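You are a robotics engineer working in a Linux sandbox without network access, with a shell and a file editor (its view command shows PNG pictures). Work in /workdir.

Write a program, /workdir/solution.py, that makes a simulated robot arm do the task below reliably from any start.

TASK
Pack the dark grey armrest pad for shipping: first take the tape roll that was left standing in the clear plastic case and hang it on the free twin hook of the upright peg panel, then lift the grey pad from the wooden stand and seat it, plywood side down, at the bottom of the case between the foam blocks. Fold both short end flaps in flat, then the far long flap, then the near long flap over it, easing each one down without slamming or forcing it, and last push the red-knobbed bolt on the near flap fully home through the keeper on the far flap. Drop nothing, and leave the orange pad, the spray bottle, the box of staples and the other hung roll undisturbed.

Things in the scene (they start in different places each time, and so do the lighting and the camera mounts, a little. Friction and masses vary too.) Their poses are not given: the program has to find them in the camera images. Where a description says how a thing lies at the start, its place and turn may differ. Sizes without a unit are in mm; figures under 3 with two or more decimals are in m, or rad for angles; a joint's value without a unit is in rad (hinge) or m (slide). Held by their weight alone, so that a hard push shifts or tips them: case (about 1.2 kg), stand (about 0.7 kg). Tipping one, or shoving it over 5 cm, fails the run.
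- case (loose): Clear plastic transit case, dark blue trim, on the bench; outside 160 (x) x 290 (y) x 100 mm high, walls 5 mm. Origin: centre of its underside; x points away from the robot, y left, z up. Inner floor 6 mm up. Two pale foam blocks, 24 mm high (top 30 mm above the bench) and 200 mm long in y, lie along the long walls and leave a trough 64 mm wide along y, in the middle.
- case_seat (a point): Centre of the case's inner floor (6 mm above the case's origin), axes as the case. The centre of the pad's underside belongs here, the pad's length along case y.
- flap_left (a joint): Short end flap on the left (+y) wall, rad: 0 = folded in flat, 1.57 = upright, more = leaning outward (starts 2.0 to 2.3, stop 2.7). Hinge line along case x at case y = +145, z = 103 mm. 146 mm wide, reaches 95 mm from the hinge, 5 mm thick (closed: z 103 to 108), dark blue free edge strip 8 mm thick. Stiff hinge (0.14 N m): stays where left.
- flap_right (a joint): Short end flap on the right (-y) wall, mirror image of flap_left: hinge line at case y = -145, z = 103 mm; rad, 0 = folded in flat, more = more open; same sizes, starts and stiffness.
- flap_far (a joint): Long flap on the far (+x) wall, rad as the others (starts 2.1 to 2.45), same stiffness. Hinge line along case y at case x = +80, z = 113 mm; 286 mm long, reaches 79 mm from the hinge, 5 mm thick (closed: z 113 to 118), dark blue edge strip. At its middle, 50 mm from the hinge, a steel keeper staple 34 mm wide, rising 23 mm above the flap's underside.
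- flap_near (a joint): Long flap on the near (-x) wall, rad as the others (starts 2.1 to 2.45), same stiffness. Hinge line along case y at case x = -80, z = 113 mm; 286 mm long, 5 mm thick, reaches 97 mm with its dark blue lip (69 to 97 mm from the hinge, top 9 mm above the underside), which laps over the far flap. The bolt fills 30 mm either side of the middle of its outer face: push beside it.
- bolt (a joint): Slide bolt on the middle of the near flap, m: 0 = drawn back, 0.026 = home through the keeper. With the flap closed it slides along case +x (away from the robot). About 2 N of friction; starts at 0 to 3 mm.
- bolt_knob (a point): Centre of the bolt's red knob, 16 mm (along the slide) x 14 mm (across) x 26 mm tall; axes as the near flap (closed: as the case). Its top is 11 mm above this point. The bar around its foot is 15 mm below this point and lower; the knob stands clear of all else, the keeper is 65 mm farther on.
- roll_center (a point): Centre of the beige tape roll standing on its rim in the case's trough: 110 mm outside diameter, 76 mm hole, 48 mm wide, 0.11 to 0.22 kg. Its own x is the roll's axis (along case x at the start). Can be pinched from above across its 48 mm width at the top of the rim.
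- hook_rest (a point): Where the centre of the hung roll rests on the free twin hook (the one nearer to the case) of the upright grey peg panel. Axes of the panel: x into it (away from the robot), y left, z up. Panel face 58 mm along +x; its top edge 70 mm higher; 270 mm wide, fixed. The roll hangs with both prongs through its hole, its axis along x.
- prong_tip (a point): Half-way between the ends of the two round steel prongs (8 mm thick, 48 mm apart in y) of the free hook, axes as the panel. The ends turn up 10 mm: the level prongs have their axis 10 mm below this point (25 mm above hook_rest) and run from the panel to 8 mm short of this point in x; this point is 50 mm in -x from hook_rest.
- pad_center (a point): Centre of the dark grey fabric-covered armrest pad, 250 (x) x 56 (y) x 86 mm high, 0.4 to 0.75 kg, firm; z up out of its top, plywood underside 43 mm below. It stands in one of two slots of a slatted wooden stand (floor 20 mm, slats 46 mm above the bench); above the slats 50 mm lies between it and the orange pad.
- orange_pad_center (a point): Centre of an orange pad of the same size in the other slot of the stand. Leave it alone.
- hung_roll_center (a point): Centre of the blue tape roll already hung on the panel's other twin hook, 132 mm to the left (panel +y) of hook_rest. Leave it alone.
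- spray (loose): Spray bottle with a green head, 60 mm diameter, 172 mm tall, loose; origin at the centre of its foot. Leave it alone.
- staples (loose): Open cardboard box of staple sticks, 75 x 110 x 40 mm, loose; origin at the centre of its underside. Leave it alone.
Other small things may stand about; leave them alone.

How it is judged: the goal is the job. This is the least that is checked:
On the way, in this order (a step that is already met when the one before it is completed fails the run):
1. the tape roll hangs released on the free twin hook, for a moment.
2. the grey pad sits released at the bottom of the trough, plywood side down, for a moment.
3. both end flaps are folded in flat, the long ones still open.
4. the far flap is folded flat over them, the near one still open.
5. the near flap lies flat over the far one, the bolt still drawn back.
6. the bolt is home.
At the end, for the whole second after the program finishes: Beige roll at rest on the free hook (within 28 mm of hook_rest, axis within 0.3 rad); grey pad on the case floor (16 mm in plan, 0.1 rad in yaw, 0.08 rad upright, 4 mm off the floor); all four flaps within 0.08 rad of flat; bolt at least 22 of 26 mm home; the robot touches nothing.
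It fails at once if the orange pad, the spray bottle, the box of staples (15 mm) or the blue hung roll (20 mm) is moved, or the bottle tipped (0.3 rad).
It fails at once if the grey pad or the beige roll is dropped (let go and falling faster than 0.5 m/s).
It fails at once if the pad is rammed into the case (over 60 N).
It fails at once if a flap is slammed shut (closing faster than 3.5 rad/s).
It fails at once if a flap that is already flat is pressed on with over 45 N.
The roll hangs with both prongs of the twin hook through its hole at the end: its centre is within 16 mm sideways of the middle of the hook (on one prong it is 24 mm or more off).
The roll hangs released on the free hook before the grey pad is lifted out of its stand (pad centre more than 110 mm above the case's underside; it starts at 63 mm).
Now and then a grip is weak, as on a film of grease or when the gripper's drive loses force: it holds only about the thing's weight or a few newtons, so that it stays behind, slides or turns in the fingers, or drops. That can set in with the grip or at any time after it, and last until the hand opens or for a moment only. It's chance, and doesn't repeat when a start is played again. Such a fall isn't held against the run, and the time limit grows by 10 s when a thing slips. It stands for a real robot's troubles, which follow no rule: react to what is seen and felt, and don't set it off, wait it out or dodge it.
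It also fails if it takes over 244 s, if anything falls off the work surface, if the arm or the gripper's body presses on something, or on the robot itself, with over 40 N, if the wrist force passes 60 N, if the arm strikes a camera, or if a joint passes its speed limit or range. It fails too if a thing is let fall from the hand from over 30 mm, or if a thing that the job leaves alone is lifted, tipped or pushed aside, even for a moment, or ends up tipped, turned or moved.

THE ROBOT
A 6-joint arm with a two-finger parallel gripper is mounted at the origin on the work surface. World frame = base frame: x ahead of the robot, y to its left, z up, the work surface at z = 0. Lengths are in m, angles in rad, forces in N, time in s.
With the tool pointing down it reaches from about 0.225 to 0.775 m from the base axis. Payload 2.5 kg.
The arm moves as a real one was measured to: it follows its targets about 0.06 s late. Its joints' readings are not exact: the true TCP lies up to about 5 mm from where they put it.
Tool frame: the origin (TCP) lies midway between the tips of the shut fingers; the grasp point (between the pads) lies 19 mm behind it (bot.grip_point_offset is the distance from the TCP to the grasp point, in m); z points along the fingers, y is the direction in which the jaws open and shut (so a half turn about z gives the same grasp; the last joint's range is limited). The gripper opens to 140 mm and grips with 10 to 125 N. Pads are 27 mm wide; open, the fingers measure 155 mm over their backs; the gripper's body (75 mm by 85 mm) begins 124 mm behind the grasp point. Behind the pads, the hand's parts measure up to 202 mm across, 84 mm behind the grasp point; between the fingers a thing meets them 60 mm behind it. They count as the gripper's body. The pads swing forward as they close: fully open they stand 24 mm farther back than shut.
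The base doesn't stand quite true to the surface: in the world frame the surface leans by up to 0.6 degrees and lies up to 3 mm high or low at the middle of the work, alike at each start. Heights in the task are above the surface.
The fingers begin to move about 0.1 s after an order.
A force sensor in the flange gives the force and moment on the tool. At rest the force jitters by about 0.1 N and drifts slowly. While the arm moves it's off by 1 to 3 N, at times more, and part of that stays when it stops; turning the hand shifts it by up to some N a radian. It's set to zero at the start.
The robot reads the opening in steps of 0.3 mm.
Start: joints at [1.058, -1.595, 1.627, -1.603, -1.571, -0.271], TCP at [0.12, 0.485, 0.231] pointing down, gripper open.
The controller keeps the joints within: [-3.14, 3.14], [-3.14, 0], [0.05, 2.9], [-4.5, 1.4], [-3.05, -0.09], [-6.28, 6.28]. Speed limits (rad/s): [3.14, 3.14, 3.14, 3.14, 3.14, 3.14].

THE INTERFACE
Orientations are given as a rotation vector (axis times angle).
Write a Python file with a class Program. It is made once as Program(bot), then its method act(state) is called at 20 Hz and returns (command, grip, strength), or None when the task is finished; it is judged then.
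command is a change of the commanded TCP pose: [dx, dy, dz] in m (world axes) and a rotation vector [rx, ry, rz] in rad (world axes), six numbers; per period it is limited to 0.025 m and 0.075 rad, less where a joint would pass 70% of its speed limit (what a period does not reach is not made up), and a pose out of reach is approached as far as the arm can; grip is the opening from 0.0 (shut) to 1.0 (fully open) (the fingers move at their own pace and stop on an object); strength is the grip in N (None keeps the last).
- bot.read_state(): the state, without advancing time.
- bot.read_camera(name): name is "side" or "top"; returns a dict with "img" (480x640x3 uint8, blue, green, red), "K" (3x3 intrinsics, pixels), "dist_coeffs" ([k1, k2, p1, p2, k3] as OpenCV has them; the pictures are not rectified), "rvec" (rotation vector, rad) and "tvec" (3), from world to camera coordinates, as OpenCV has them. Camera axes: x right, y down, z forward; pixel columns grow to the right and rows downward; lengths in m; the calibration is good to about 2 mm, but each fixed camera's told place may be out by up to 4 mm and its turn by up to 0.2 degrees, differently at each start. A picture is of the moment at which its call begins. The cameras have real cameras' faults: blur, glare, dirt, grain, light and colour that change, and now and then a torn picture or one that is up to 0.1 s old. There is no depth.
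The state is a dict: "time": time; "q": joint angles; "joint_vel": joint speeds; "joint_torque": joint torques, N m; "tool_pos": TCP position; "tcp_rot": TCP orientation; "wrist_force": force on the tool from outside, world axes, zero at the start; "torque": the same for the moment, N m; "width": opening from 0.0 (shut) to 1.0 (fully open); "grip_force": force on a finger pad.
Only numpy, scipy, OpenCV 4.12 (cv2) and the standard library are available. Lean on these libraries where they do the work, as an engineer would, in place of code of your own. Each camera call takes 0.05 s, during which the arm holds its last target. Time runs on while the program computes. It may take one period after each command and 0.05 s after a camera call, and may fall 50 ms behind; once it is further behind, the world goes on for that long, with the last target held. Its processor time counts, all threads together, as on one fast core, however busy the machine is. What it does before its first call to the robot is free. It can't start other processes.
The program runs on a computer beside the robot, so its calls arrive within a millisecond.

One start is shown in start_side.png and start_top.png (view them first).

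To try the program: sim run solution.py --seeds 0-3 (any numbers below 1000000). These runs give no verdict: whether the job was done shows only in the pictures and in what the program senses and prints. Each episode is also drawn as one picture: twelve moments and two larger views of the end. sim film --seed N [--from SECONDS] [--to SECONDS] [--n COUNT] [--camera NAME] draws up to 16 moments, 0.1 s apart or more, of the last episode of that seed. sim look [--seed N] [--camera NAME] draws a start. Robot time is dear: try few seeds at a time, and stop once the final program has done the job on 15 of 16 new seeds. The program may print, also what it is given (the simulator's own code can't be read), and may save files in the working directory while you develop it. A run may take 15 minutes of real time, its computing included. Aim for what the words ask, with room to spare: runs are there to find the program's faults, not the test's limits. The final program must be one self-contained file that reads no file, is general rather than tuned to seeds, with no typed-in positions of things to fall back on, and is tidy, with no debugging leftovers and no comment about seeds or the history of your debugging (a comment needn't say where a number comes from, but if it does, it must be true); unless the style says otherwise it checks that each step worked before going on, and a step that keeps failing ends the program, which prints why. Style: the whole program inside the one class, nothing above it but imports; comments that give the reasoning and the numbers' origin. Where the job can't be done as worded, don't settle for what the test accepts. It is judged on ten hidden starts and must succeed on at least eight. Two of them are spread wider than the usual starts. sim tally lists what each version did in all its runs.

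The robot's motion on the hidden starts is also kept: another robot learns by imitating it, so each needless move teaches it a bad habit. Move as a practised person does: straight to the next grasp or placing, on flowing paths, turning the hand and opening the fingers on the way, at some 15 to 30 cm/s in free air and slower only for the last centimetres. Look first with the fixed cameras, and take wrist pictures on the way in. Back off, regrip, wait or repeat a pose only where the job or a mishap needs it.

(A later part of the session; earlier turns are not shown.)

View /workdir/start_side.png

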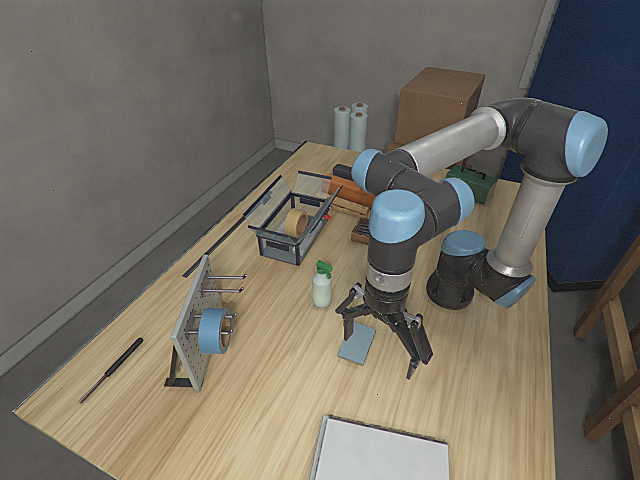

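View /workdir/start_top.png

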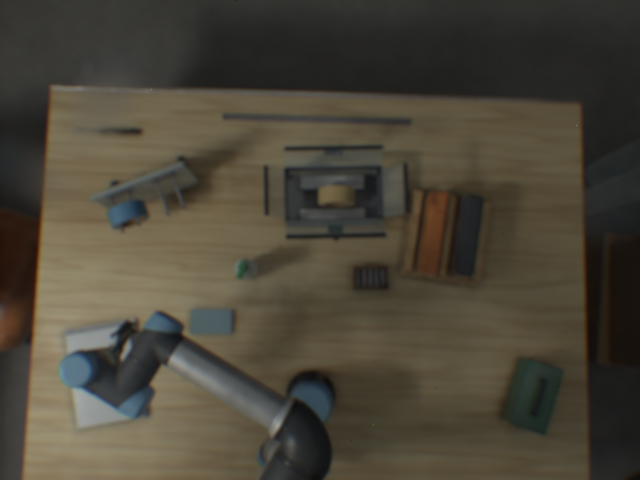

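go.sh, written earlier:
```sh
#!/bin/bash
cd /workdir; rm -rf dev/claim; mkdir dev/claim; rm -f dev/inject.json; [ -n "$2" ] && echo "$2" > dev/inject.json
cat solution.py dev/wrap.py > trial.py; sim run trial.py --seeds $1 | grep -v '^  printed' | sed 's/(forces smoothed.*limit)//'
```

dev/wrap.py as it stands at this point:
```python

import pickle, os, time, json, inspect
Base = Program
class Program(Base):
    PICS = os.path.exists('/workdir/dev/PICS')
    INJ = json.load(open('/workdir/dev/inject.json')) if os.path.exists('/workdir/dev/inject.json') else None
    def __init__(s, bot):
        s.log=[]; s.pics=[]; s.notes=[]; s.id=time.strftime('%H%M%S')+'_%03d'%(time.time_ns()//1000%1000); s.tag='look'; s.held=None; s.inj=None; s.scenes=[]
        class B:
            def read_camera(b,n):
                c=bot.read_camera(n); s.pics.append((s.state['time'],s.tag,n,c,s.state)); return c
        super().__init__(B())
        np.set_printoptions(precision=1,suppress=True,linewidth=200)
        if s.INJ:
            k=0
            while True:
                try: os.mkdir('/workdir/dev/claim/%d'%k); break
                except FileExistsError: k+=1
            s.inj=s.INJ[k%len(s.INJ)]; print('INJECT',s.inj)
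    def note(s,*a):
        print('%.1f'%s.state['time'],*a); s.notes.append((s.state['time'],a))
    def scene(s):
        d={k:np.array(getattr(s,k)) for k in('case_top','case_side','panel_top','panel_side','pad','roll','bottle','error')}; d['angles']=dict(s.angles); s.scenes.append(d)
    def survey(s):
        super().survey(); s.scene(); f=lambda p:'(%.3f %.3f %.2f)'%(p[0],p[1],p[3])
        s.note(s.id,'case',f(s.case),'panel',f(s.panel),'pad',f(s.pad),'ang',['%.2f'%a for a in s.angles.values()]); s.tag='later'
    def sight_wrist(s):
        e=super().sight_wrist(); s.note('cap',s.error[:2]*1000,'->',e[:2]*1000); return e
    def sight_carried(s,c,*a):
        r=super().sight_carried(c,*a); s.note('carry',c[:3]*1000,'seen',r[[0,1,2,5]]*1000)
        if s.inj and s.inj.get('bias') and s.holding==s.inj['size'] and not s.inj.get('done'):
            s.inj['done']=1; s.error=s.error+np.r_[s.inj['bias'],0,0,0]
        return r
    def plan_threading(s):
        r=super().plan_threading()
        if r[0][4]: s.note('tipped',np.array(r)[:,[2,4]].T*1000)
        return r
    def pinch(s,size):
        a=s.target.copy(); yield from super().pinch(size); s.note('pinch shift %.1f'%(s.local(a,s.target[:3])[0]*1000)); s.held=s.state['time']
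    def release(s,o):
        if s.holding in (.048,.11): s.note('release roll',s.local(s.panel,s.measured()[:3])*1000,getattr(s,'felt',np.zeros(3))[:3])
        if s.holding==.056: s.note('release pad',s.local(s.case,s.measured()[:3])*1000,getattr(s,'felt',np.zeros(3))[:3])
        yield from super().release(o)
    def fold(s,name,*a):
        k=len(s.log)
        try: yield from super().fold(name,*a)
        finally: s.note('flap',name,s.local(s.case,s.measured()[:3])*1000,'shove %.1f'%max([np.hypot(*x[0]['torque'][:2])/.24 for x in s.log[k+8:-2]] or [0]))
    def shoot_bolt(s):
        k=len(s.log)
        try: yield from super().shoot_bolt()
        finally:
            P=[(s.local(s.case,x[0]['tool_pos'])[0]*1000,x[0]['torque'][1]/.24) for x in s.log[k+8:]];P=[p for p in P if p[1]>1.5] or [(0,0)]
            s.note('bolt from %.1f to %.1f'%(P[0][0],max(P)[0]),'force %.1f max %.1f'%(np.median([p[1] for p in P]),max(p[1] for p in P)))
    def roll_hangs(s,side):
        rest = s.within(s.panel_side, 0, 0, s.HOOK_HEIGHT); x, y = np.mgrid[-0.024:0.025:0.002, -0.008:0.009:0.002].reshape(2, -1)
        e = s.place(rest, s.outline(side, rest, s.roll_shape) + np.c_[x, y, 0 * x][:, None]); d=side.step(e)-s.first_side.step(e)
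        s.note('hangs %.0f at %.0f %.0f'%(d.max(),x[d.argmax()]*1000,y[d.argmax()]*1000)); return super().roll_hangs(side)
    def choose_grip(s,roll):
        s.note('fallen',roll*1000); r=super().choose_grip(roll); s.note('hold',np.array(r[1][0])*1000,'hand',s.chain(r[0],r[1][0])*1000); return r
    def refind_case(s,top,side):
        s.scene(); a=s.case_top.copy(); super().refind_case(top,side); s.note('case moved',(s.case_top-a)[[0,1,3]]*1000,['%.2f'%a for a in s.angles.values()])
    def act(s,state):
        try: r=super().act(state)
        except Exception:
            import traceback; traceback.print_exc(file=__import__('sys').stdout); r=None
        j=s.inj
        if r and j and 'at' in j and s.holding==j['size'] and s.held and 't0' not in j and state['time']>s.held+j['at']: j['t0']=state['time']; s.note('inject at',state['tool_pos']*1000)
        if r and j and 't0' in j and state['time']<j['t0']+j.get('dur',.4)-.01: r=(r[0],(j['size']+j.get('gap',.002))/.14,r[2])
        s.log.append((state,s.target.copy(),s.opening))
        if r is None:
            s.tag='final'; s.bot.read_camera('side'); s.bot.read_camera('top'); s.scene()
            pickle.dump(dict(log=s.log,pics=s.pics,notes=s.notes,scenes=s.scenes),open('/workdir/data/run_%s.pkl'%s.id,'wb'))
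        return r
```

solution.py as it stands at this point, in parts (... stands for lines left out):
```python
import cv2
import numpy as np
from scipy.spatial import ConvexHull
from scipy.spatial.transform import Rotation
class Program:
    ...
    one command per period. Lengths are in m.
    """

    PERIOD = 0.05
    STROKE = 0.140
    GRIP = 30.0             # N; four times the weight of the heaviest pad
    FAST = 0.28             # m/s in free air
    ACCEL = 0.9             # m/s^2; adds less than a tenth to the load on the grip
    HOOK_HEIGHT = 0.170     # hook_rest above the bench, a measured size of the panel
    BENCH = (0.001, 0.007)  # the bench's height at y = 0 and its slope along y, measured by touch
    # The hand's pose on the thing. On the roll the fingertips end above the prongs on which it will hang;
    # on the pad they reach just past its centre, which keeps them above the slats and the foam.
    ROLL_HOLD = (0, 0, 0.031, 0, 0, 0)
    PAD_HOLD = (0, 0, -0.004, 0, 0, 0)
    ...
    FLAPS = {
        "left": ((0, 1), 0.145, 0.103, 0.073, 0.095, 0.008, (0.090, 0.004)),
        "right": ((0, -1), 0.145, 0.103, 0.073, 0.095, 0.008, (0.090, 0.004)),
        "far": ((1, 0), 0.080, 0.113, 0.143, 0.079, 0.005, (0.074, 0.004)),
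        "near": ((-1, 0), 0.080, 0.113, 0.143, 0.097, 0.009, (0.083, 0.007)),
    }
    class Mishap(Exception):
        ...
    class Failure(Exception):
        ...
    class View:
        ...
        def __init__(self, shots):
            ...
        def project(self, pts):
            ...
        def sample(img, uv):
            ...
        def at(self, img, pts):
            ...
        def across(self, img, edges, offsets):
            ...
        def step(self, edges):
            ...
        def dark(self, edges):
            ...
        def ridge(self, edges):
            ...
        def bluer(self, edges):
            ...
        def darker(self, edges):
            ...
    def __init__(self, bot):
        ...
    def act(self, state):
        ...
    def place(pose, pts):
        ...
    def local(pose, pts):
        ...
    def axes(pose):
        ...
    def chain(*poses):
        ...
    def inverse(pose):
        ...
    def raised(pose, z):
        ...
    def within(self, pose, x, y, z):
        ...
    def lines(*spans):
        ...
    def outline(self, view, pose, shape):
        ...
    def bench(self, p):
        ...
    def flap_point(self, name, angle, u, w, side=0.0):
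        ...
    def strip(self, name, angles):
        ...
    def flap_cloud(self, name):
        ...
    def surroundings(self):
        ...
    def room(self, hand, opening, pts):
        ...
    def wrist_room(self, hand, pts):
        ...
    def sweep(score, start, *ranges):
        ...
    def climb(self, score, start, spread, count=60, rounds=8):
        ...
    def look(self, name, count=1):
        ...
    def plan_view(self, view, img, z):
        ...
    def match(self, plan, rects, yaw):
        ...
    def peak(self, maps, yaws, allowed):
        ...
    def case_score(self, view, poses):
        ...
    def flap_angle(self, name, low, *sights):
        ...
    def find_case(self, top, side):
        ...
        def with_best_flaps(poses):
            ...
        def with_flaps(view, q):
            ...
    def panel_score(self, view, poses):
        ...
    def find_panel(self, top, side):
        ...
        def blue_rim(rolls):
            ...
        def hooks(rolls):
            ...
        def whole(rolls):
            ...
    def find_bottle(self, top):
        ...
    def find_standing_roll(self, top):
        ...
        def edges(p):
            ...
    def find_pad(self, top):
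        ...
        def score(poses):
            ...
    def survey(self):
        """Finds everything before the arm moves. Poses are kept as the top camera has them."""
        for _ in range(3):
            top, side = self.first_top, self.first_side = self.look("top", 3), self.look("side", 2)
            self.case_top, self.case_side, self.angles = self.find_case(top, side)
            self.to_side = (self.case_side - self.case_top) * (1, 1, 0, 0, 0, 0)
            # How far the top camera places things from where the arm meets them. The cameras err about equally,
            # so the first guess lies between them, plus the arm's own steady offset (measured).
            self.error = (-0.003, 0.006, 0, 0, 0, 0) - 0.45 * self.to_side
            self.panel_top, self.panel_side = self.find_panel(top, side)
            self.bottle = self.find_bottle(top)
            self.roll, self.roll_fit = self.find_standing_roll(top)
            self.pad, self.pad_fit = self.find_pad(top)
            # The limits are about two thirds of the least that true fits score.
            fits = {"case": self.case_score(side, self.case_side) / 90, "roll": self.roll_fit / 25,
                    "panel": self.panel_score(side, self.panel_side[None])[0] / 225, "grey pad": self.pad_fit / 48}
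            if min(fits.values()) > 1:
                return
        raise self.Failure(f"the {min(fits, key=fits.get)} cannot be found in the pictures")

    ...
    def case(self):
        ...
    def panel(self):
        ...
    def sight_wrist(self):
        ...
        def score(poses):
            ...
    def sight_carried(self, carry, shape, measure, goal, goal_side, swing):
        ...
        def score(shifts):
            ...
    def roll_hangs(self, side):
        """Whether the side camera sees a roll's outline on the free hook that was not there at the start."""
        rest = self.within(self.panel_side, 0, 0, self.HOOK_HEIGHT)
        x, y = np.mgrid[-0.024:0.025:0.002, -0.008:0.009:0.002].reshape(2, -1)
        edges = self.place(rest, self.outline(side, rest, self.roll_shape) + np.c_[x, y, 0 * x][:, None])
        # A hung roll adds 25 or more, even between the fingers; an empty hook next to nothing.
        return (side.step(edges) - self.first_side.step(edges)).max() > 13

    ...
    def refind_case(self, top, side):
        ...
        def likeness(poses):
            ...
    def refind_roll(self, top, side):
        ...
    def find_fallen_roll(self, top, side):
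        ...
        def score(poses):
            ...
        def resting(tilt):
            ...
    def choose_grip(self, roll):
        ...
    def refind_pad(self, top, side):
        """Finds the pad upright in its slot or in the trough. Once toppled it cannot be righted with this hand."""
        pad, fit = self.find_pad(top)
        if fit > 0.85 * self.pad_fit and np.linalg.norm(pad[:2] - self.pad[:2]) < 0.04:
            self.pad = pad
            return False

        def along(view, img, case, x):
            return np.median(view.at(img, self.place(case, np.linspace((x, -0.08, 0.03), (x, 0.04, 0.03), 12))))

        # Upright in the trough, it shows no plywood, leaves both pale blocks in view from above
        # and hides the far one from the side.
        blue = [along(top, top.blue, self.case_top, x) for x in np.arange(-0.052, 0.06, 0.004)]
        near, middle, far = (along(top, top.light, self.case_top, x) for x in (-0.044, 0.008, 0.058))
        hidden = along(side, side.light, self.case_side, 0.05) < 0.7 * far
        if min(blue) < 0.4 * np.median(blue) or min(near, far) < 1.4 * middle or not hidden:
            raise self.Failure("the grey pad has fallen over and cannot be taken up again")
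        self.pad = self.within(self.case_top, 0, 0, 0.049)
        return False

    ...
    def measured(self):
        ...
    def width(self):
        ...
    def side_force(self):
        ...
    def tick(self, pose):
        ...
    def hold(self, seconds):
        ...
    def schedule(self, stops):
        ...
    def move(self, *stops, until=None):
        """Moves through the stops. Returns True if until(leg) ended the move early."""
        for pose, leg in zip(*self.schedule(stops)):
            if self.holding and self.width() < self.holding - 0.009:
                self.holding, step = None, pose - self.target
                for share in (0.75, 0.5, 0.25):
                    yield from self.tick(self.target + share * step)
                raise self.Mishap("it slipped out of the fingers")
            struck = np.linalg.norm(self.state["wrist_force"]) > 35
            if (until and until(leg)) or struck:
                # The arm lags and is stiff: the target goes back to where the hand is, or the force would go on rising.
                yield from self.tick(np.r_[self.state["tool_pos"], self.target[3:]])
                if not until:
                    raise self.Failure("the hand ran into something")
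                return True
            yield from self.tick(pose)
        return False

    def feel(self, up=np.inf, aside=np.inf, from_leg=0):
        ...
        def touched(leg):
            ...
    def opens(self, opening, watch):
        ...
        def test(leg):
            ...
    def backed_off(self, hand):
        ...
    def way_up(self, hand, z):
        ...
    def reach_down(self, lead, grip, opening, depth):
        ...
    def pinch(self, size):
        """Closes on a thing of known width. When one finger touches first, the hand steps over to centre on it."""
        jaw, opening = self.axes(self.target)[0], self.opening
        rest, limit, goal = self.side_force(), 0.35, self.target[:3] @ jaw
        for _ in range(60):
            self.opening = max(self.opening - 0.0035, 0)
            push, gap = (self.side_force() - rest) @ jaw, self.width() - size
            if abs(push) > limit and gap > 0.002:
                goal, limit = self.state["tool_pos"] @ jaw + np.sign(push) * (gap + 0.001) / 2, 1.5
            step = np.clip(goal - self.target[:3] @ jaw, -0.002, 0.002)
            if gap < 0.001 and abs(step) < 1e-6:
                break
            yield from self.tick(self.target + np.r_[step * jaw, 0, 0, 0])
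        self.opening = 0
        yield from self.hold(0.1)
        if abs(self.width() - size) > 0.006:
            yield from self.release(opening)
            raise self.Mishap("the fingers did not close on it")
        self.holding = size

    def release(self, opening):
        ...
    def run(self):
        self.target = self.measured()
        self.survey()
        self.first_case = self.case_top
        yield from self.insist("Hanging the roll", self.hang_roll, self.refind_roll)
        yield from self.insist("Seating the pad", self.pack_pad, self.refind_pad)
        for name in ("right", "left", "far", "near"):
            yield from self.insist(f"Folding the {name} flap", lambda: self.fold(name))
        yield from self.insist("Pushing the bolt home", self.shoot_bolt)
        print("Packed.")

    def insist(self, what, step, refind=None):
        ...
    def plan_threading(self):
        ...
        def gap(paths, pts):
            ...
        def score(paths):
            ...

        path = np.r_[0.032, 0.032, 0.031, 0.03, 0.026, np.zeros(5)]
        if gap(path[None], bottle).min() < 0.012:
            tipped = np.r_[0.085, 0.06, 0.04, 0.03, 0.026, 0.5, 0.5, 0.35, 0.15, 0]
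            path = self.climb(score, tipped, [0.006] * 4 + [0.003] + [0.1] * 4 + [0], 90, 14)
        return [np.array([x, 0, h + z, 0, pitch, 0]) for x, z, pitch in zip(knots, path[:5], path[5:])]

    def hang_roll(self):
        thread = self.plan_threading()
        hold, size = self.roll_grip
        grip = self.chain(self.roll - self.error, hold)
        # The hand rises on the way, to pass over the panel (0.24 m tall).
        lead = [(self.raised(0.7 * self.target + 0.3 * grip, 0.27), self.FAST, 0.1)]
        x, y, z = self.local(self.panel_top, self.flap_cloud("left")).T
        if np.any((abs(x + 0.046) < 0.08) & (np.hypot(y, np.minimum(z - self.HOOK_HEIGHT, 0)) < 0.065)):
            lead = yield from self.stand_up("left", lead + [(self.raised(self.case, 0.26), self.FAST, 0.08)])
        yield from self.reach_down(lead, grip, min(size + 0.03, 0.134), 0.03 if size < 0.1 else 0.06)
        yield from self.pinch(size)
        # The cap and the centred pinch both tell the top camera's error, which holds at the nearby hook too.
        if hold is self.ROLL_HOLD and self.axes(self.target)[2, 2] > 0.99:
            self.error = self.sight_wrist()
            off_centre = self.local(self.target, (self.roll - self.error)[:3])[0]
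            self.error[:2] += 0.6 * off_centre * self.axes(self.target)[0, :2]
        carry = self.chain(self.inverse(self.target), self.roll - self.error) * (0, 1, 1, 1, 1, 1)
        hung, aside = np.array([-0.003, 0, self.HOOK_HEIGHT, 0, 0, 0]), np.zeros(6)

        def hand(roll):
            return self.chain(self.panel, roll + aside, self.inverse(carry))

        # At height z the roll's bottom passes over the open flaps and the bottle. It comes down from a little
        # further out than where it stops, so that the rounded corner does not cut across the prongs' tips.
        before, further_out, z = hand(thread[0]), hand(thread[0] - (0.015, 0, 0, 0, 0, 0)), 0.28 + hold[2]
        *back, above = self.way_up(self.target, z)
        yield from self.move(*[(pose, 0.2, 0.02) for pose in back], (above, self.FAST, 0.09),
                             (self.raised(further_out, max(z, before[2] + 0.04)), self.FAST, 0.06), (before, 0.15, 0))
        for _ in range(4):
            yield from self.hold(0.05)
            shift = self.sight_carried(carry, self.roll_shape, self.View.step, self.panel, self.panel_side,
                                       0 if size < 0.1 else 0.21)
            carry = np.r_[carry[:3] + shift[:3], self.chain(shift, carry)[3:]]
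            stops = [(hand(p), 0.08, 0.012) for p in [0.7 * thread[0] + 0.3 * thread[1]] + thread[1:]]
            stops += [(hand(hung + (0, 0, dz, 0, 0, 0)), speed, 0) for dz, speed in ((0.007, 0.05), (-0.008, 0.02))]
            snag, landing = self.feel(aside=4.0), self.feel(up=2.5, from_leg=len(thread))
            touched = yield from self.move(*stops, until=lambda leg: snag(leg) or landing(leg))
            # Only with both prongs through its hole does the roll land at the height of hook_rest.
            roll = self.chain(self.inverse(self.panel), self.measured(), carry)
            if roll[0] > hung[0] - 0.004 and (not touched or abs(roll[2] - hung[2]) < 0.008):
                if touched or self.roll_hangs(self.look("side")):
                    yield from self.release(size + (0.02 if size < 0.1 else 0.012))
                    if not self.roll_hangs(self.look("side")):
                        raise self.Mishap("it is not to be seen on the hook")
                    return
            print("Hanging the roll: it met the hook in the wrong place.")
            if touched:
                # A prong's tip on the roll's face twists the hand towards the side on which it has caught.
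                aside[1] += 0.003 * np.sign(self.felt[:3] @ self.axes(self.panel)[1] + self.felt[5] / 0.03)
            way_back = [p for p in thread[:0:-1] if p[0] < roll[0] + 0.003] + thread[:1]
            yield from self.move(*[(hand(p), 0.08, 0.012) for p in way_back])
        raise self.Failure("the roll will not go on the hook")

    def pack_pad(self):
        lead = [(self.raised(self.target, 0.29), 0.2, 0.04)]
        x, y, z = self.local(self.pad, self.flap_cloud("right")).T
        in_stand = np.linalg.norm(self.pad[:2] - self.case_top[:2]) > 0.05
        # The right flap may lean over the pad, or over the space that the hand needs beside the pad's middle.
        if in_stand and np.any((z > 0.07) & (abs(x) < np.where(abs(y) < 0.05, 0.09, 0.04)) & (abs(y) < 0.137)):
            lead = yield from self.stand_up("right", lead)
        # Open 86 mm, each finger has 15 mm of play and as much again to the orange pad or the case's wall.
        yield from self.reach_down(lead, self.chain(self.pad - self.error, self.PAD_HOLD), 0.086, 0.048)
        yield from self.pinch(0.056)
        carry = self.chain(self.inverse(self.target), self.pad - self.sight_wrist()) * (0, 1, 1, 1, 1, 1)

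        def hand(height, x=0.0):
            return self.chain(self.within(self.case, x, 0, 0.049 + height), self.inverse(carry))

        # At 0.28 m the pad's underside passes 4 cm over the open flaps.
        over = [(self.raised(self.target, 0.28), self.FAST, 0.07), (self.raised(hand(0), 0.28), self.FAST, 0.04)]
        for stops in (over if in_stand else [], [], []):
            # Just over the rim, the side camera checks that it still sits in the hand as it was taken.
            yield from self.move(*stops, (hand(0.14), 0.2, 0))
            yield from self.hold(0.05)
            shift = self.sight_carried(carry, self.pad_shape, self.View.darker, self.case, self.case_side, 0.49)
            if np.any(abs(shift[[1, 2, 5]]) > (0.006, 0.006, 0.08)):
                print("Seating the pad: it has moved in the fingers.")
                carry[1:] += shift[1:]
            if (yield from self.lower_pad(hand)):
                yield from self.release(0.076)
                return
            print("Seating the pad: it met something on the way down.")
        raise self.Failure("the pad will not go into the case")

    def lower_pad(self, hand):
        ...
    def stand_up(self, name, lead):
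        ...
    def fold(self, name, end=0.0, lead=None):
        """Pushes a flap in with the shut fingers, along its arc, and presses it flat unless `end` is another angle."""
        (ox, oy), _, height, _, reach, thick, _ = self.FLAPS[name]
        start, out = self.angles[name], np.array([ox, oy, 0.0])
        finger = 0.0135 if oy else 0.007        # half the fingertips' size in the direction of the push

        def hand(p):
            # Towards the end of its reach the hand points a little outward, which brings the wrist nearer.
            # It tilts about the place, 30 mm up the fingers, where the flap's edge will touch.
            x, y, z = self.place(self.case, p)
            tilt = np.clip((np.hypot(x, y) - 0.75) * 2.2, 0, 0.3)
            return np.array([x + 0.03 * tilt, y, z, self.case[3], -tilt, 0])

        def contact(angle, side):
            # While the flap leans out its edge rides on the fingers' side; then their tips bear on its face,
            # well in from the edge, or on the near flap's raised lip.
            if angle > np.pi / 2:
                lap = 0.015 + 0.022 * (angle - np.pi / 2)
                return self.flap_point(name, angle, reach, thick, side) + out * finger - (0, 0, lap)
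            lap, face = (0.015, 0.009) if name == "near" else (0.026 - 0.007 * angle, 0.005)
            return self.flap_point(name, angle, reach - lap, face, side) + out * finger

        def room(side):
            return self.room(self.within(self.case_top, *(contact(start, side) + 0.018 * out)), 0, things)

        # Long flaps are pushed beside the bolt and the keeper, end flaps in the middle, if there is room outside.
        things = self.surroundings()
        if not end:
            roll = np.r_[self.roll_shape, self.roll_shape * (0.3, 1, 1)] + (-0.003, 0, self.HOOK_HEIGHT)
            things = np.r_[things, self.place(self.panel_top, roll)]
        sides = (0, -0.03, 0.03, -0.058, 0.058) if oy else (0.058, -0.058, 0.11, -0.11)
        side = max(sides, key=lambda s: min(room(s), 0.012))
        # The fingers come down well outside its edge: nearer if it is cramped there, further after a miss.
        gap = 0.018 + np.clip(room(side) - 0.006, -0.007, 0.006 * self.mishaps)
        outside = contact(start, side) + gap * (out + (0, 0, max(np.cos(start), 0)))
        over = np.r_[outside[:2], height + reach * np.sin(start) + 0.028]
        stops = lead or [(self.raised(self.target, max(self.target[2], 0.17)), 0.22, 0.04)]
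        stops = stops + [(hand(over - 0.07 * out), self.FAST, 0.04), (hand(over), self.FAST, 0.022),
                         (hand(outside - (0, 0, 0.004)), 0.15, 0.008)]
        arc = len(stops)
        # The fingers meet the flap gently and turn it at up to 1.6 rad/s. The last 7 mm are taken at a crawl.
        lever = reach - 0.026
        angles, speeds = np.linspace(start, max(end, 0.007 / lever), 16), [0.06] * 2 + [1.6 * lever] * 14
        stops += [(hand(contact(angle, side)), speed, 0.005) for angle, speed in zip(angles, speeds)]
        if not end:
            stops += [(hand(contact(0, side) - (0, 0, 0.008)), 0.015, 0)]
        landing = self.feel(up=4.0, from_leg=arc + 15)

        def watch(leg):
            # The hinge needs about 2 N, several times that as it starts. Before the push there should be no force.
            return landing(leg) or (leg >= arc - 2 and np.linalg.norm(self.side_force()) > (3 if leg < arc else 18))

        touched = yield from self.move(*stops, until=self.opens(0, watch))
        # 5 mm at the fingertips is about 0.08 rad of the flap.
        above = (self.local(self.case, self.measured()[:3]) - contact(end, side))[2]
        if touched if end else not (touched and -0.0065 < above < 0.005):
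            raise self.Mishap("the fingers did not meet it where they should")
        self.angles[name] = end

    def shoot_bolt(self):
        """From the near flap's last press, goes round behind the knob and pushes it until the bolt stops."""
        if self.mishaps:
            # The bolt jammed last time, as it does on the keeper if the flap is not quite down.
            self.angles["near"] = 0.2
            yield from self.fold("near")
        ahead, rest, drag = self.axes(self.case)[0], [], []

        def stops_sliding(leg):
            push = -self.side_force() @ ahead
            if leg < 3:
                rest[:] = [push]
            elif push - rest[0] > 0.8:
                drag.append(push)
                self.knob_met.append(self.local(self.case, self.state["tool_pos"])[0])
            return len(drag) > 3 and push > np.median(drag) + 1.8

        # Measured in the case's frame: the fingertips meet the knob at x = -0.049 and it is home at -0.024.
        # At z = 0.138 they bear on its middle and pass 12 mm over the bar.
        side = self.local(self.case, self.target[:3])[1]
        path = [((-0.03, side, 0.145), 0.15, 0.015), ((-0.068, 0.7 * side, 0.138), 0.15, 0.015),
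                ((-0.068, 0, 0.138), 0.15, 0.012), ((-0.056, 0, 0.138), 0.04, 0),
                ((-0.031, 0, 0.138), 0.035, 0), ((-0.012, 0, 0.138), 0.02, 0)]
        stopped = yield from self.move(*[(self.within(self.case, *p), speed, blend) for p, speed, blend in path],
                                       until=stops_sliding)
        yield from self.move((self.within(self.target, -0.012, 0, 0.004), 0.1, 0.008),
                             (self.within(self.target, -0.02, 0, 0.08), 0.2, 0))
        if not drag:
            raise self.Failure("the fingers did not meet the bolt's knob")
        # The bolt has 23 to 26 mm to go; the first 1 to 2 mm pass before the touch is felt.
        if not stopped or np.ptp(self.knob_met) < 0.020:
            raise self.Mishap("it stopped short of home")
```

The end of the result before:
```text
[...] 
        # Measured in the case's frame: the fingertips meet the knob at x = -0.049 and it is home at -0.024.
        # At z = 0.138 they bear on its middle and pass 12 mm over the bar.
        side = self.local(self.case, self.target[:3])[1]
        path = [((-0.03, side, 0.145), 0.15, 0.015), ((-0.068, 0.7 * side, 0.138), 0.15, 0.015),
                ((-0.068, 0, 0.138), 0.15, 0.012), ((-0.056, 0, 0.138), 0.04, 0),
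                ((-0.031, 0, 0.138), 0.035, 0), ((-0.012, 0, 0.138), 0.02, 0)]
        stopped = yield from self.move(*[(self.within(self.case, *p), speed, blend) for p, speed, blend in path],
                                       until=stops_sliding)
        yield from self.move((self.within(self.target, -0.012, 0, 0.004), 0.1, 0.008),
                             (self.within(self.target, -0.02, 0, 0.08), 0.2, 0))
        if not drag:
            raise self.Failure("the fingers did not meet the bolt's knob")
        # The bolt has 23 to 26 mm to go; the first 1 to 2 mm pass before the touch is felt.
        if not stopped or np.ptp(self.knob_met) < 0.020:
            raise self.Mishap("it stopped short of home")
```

```bash
cd /workdir && python3 - <<'E'
s=open('solution.py').read()
def rep(a,b,n=1):
    global s
    assert s.count(a)==n,(s.count(a),a); s=s.replace(a,b)
a=s.index("        for _ in range(4):\n            yield from self.hold(0.05)"); b=s.index('        raise self.Failure("the roll will not go on the hook")')
s=s[:a]+'''        threaded = False
        for _ in range(5):
            yield from self.hold(0.05)
            shift = self.sight_carried(carry, self.roll_shape, self.View.step, self.panel, self.panel_side,
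                                       0.21 if by_diameter else 0)
            carry = np.r_[carry[:3] + shift[:3], self.chain(shift, carry)[3:]]
            way_on = [] if threaded else [0.7 * thread[0] + 0.3 * thread[1]] + thread[1:]
            stops = [(hand(p), 0.08, 0.012) for p in way_on]
            stops += [(hand(hung + (0, 0, dz, 0, 0, 0)), speed, 0) for dz, speed in ((0.007, 0.05), (-0.008, 0.02))]
            snag, landing = self.feel(aside=4.0), self.feel(up=2.5, from_leg=len(way_on))
            touched = yield from self.move(*stops, until=lambda leg: snag(leg) or landing(leg))
            roll = self.chain(self.inverse(self.panel), self.measured(), carry)
            threaded = roll[0] > hung[0] - 0.004
            if not threaded:
                # The way a prong's tip on the roll's face pushes and twists the hand tells where it has caught.
                print("Hanging the roll: it caught on a prong.")
                aside[1] += 0.003 * np.sign(self.felt[:3] @ self.axes(self.panel)[1] + self.felt[5] / 0.03)
                way_back = [p for p in thread[:0:-1] if p[0] < roll[0] + 0.003] + thread[:1]
                yield from self.move(*[(hand(p), 0.08, 0.012) for p in way_back])
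            # With both prongs through its hole it lands at the height of hook_rest.
            elif (abs(roll[2] - hung[2]) < 0.008) if touched else self.roll_hangs(self.look("side")):
                yield from self.release(size + (0.012 if by_diameter else 0.02))
                if not self.roll_hangs(self.look("side")):
                    raise self.Mishap("it is not to be seen on the hook")
                return
            else:
                print("Hanging the roll: it did not land at the hook's height.")
'''+s[b:]
rep('''    def hang_roll(self):
        thread = self.plan_threading()
        hold, size = self.roll_grip
''','''    def hang_roll(self):
        """Takes the roll, threads it over the prongs, lowers it until they bear it and lets go."""
        thread = self.plan_threading()
        hold, size = self.roll_grip
        by_diameter = size > 0.1
''')
rep('''        x, y, z = self.local(self.panel_top, self.flap_cloud("left")).T
''','''        # The left flap may lean to within 10 mm of the space that the roll will sweep at the hook.
        x, y, z = self.local(self.panel_top, self.flap_cloud("left")).T
''')
rep("min(size + 0.03, 0.134), 0.03 if size < 0.1 else 0.06)","min(size + 0.03, 0.134), 0.06 if by_diameter else 0.03)")
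rep("if hold is self.ROLL_HOLD and self.axes","if not by_diameter and self.axes")
rep('''        carry = self.chain(self.inverse(self.target), self.roll - self.error) * (0, 1, 1, 1, 1, 1)
''','''        # The roll's pose in the hand; between the jaws it is centred, whatever the cameras said.
        carry = self.chain(self.inverse(self.target), self.roll - self.error) * (0, 1, 1, 1, 1, 1)
''')
rep('''    def pack_pad(self):
''','''    def pack_pad(self):
        """Takes the grey pad by its middle, carries it over the case, lowers it to the floor and lets go."""
''')
rep('''        # Open 86 mm, each finger has 15 mm of play and as much again to the orange pad or the case's wall.
        yield from self.reach_down(lead, self.chain(self.pad - self.error, self.PAD_HOLD), 0.086, 0.048)
''','''        # Open 86 mm, each finger has 15 mm of play, and more to the orange pad. After a slip the pad may sit higher.
        grip = self.chain(self.pad - self.error, self.PAD_HOLD)
        yield from self.reach_down(lead, grip, 0.086, 0.07 if self.mishaps else 0.048)
''')
rep("if fit > 0.85 * self.pad_fit and np.linalg.norm(pad[:2] - self.pad[:2]) < 0.04:","if fit > 0.7 * self.pad_fit and np.linalg.norm(pad[:2] - self.pad[:2]) < 0.08:")
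rep('''"""Finds the pad upright in its slot or in the trough. Once toppled it cannot be righted with this hand."""''','''"""Finds the pad in its slot or upright in the trough. No attempt is made to right one that has toppled."""''')
rep('''"the grey pad has fallen over and cannot be taken up again"''','''"the grey pad has fallen and stands neither in its slot nor in the trough"''')
rep("A hung roll adds 25 or more,","A hung roll adds over 20,")
rep("adds less than a tenth to the load","adds about a tenth to the load")
rep('''        # The bolt has 23 to 26 mm to go; the first 1 to 2 mm pass before the touch is felt.''','''        # The bolt has 23 to 26 mm to go; 3 mm are allowed for feeling its start late.''')
rep('''        if touched if end else not (touched and -0.0065 < above < 0.005):
''','''        flat = touched and -0.0065 < above < 0.005
        if (end and touched) or (not end and not flat):
''')
rep('''        self.first_case = self.case_top
''','')
rep('''            self.to_side = (self.case_side - self.case_top) * (1, 1, 0, 0, 0, 0)
''','''            self.first_case = self.case_top
            self.to_side = (self.case_side - self.case_top) * (1, 1, 0, 0, 0, 0)    # where the cameras disagree
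''')
rep('''        """Moves through the stops. Returns True if until(leg) ended the move early."""''','''        """Moves through the stops, minding the grip and the force. Returns True if until(leg) ended the move early."""''')
rep('''            struck = np.linalg.norm(self.state["wrist_force"]) > 35
''','''            struck = np.linalg.norm(self.state["wrist_force"]) > 35     # short of the 40 N that the task allows
''')
rep('''            if self.holding and self.width() < self.holding - 0.009:
''','''            # The fingers are ordered shut, so they close as soon as the thing leaves them. The arm then brakes.
            if self.holding and self.width() < self.holding - 0.009:
''')
rep('''        for _ in range(60):
            self.opening = max''','''        for _ in range(60):
            # At 70 mm/s, slowly enough that a first touch is felt before it has shoved the thing.
            self.opening = max''')
open('solution.py','w').write(s)
w=open('dev/wrap.py').read()
w=w.replace("        if r and j and 't0' in j and","""        if r and j and 'below' in j and s.holding==j['size'] and 't0' not in j and state['time']>s.held+2.5 and state['tool_pos'][2]<j['below']: j['t0']=state['time']; s.note('inject at',state['tool_pos']*1000)
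        if r and j and 't0' in j and""")
w=w.replace("        try: yield from super().shoot_bolt()\n","""        try:
            if s.inj and s.inj.get('jam') and not s.mishaps:
                mv=s.move
                def short(*st,until=None):
                    return (yield from mv(*st,until=until and (lambda l: until(l) or s.local(s.case,s.state['tool_pos'])[0]>-0.04 and l>2)))
                s.move=short
                try: yield from super().shoot_bolt()
                finally: del s.move
            else: yield from super().shoot_bolt()
""")
open('dev/wrap.py','w').write(w)
E
awk 'length>120{print FILENAME": "FNR": "length}' solution.py
dev/go.sh 21,54,55 '[{"size":0.056,"below":0.112,"jam":1},{"size":0.048,"below":0.226,"dur":0.05,"gap":0.001,"jam":1},{"size":0.056,"below":0.2,"dur":0.05,"gap":0.001}]'
```

```text
seed 21: ran (57.48 s, 0.38 s of it while the program computed)
  peaks : {'wrist_N': 43.84, 'joint_speed': 0.36}
    INJECT {'size': 0.056, 'below': 0.2, 'dur': 0.05, 'gap': 0.001}
    0.0 093141_595 case (0.624 -0.109 -0.10) panel (0.439 0.297 0.30) pad (0.376 -0.459 1.16) ang ['2.05', '2.14', '2.16', '2.10']
    0.0 tipped [[254.4 236.9 219.6 208.  193.2]
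     [422.7 551.5 489.2  73.3   0. ]]
    4.9 pinch shift 0.0
    4.9 cap [2.1 4.9] -> [1.7 8.1]
    7.7 carry [  0.   -3.1 -31. ] seen [1.1 0.3 2.2 0. ]
    Hanging the roll: it caught on a prong.
    11.5 carry [  1.1  -2.8 -28.8] seen [ 0.7  0.6 -0.1  0. ]
    Hanging the roll: it caught on a prong.
    16.4 carry [  1.7  -2.3 -28.9] seen [-1.3 -4.4  1.7  0. ]
    19.4 release roll [ -3.2   7.2 201. ] [-2.2  3.9  8.3]
    19.6 hangs 24 at 14 -8
    25.0 pinch shift -5.4
    25.0 cap [2.1 8. ] -> [2.4 8.9]
    Seating the pad: it slipped out of the fingers.
    27.7 case moved [0.  0.  0.1] ['2.03', '2.14', '2.15', '2.11']
    31.8 pinch shift -4.1
    31.8 cap [2.1 8. ] -> [2.3 9.1]
    35.1 inject at [ 623.5 -111.4  195.6]
    35.3 carry [ 0.  -0.2  4. ] seen [  1.5   3.9  -1.4 -49.3]
    Seating the pad: it stands on the foam.
    37.1 release pad [-0.3  0.1 64. ] [-5.7  0.8  6.5]
    41.5 flap right [  0.3 -89.2 108.6] shove 4.7
    45.6 flap left [  0.3  89.2 108.7] shove 4.0
    49.4 flap far [ 34.   58.  119.2] shove 4.8
    53.2 flap near [ -5.5  58.  122.7] shove 9.1
    56.1 bolt from -52.3 to -26.1 force 3.1 max 13.2
    Packed.
seed 54: ran (21.8 s, 0.25 s of it while the program computed)
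  peaks : {'wrist_N': 40.58, 'joint_speed': 0.38}
    INJECT {'size': 0.056, 'below': 0.112, 'jam': 1}
    0.0 093141_864 case (0.552 -0.074 0.02) panel (0.660 0.264 0.32) pad (0.444 -0.518 1.77) ang ['2.16', '2.29', '2.18', '2.20']
    4.9 pinch shift -1.6
    4.9 cap [0.6 1.5] -> [0.2 2.7]
    7.4 carry [  0.   -1.2 -31. ] seen [-0.7  1.3 -2.3  0. ]
    9.2 release roll [ -2.2   0.3 205. ] [-1.1  2.7  5.1]
    9.4 hangs 28 at -2 -2
    15.2 pinch shift 5.2
    15.2 cap [1.4 2.7] -> [ 2.7 -0.3]
    18.9 carry [-0.   0.7  4. ] seen [ 2.2 -4.2  3.  -0.1]
    19.6 inject at [550.5 -75.7 108.5]
    Seating the pad: it stands on the foam.
    Seating the pad: it slipped out of the fingers.
    Stopped: the hand ran into something
seed 55: ran (51.87 s, 0.12 s of it while the program computed)
  peaks : {'wrist_N': 18.09, 'joint_speed': 0.42}
    INJECT {'size': 0.048, 'below': 0.226, 'dur': 0.05, 'gap': 0.001, 'jam': 1}
    0.0 093141_789 case (0.572 -0.043 -0.11) panel (0.590 0.387 0.37) pad (0.537 -0.328 1.89) ang ['2.24', '2.16', '2.22', '2.40']
    4.7 pinch shift 3.4
    4.7 cap [-8.2  3.1] -> [-8.2  4.9]
    7.4 carry [ -0.   -1.8 -31. ] seen [-0.6 -0.7 -0.5  0. ]
    8.8 inject at [588.4 386.6 223.4]
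    Hanging the roll: it did not land at the hook's height.
    9.0 carry [ -0.6  -2.5 -31.5] seen [-1.7  2.3 -3.6  0. ]
    9.3 release roll [ -1.    1.7 211.5] [-6.7  7.1  4.2]
    9.5 hangs 39 at -2 0
    13.8 flap right [   0.  -178.7  178.4] shove 2.7
    17.9 pinch shift -1.8
    17.9 cap [-10.1   5.1] -> [-9.4  5.9]
    21.4 carry [0.  0.9 4. ] seen [ 1.8 -2.2  2.2  5.2]
    23.4 release pad [ 0.  -0.9 43.8] [-8.4  2.  19.9]
    27.3 flap right [  0.2 -89.2 107.4] shove 4.2
    31.7 flap left [  0.3  89.2 107.6] shove 3.9
    35.6 flap far [ 34.1  58.  118. ] shove 5.3
    39.9 flap near [ -5.3  58.  121.5] shove 7.6
    42.4 bolt from -47.4 to -37.4 force 3.0 max 3.0
    Pushing the bolt home: it stopped short of home.
    43.9 case moved [ 2.2 -0.6  0.1] ['0.00', '0.00', '0.00', '0.00']
    47.5 flap near [ -5.4  58.  121.5] shove 1.0
    50.5 bolt from -5.5 to -5.4 force 3.0 max 13.7
    Packed.
seed 21 drawn, picture: /workdir/pics/film_74_21.png
seed 54 drawn, picture: /workdir/pics/film_74_54.png
seed 55 drawn, picture: /workdir/pics/film_74_55.png
3 run
```

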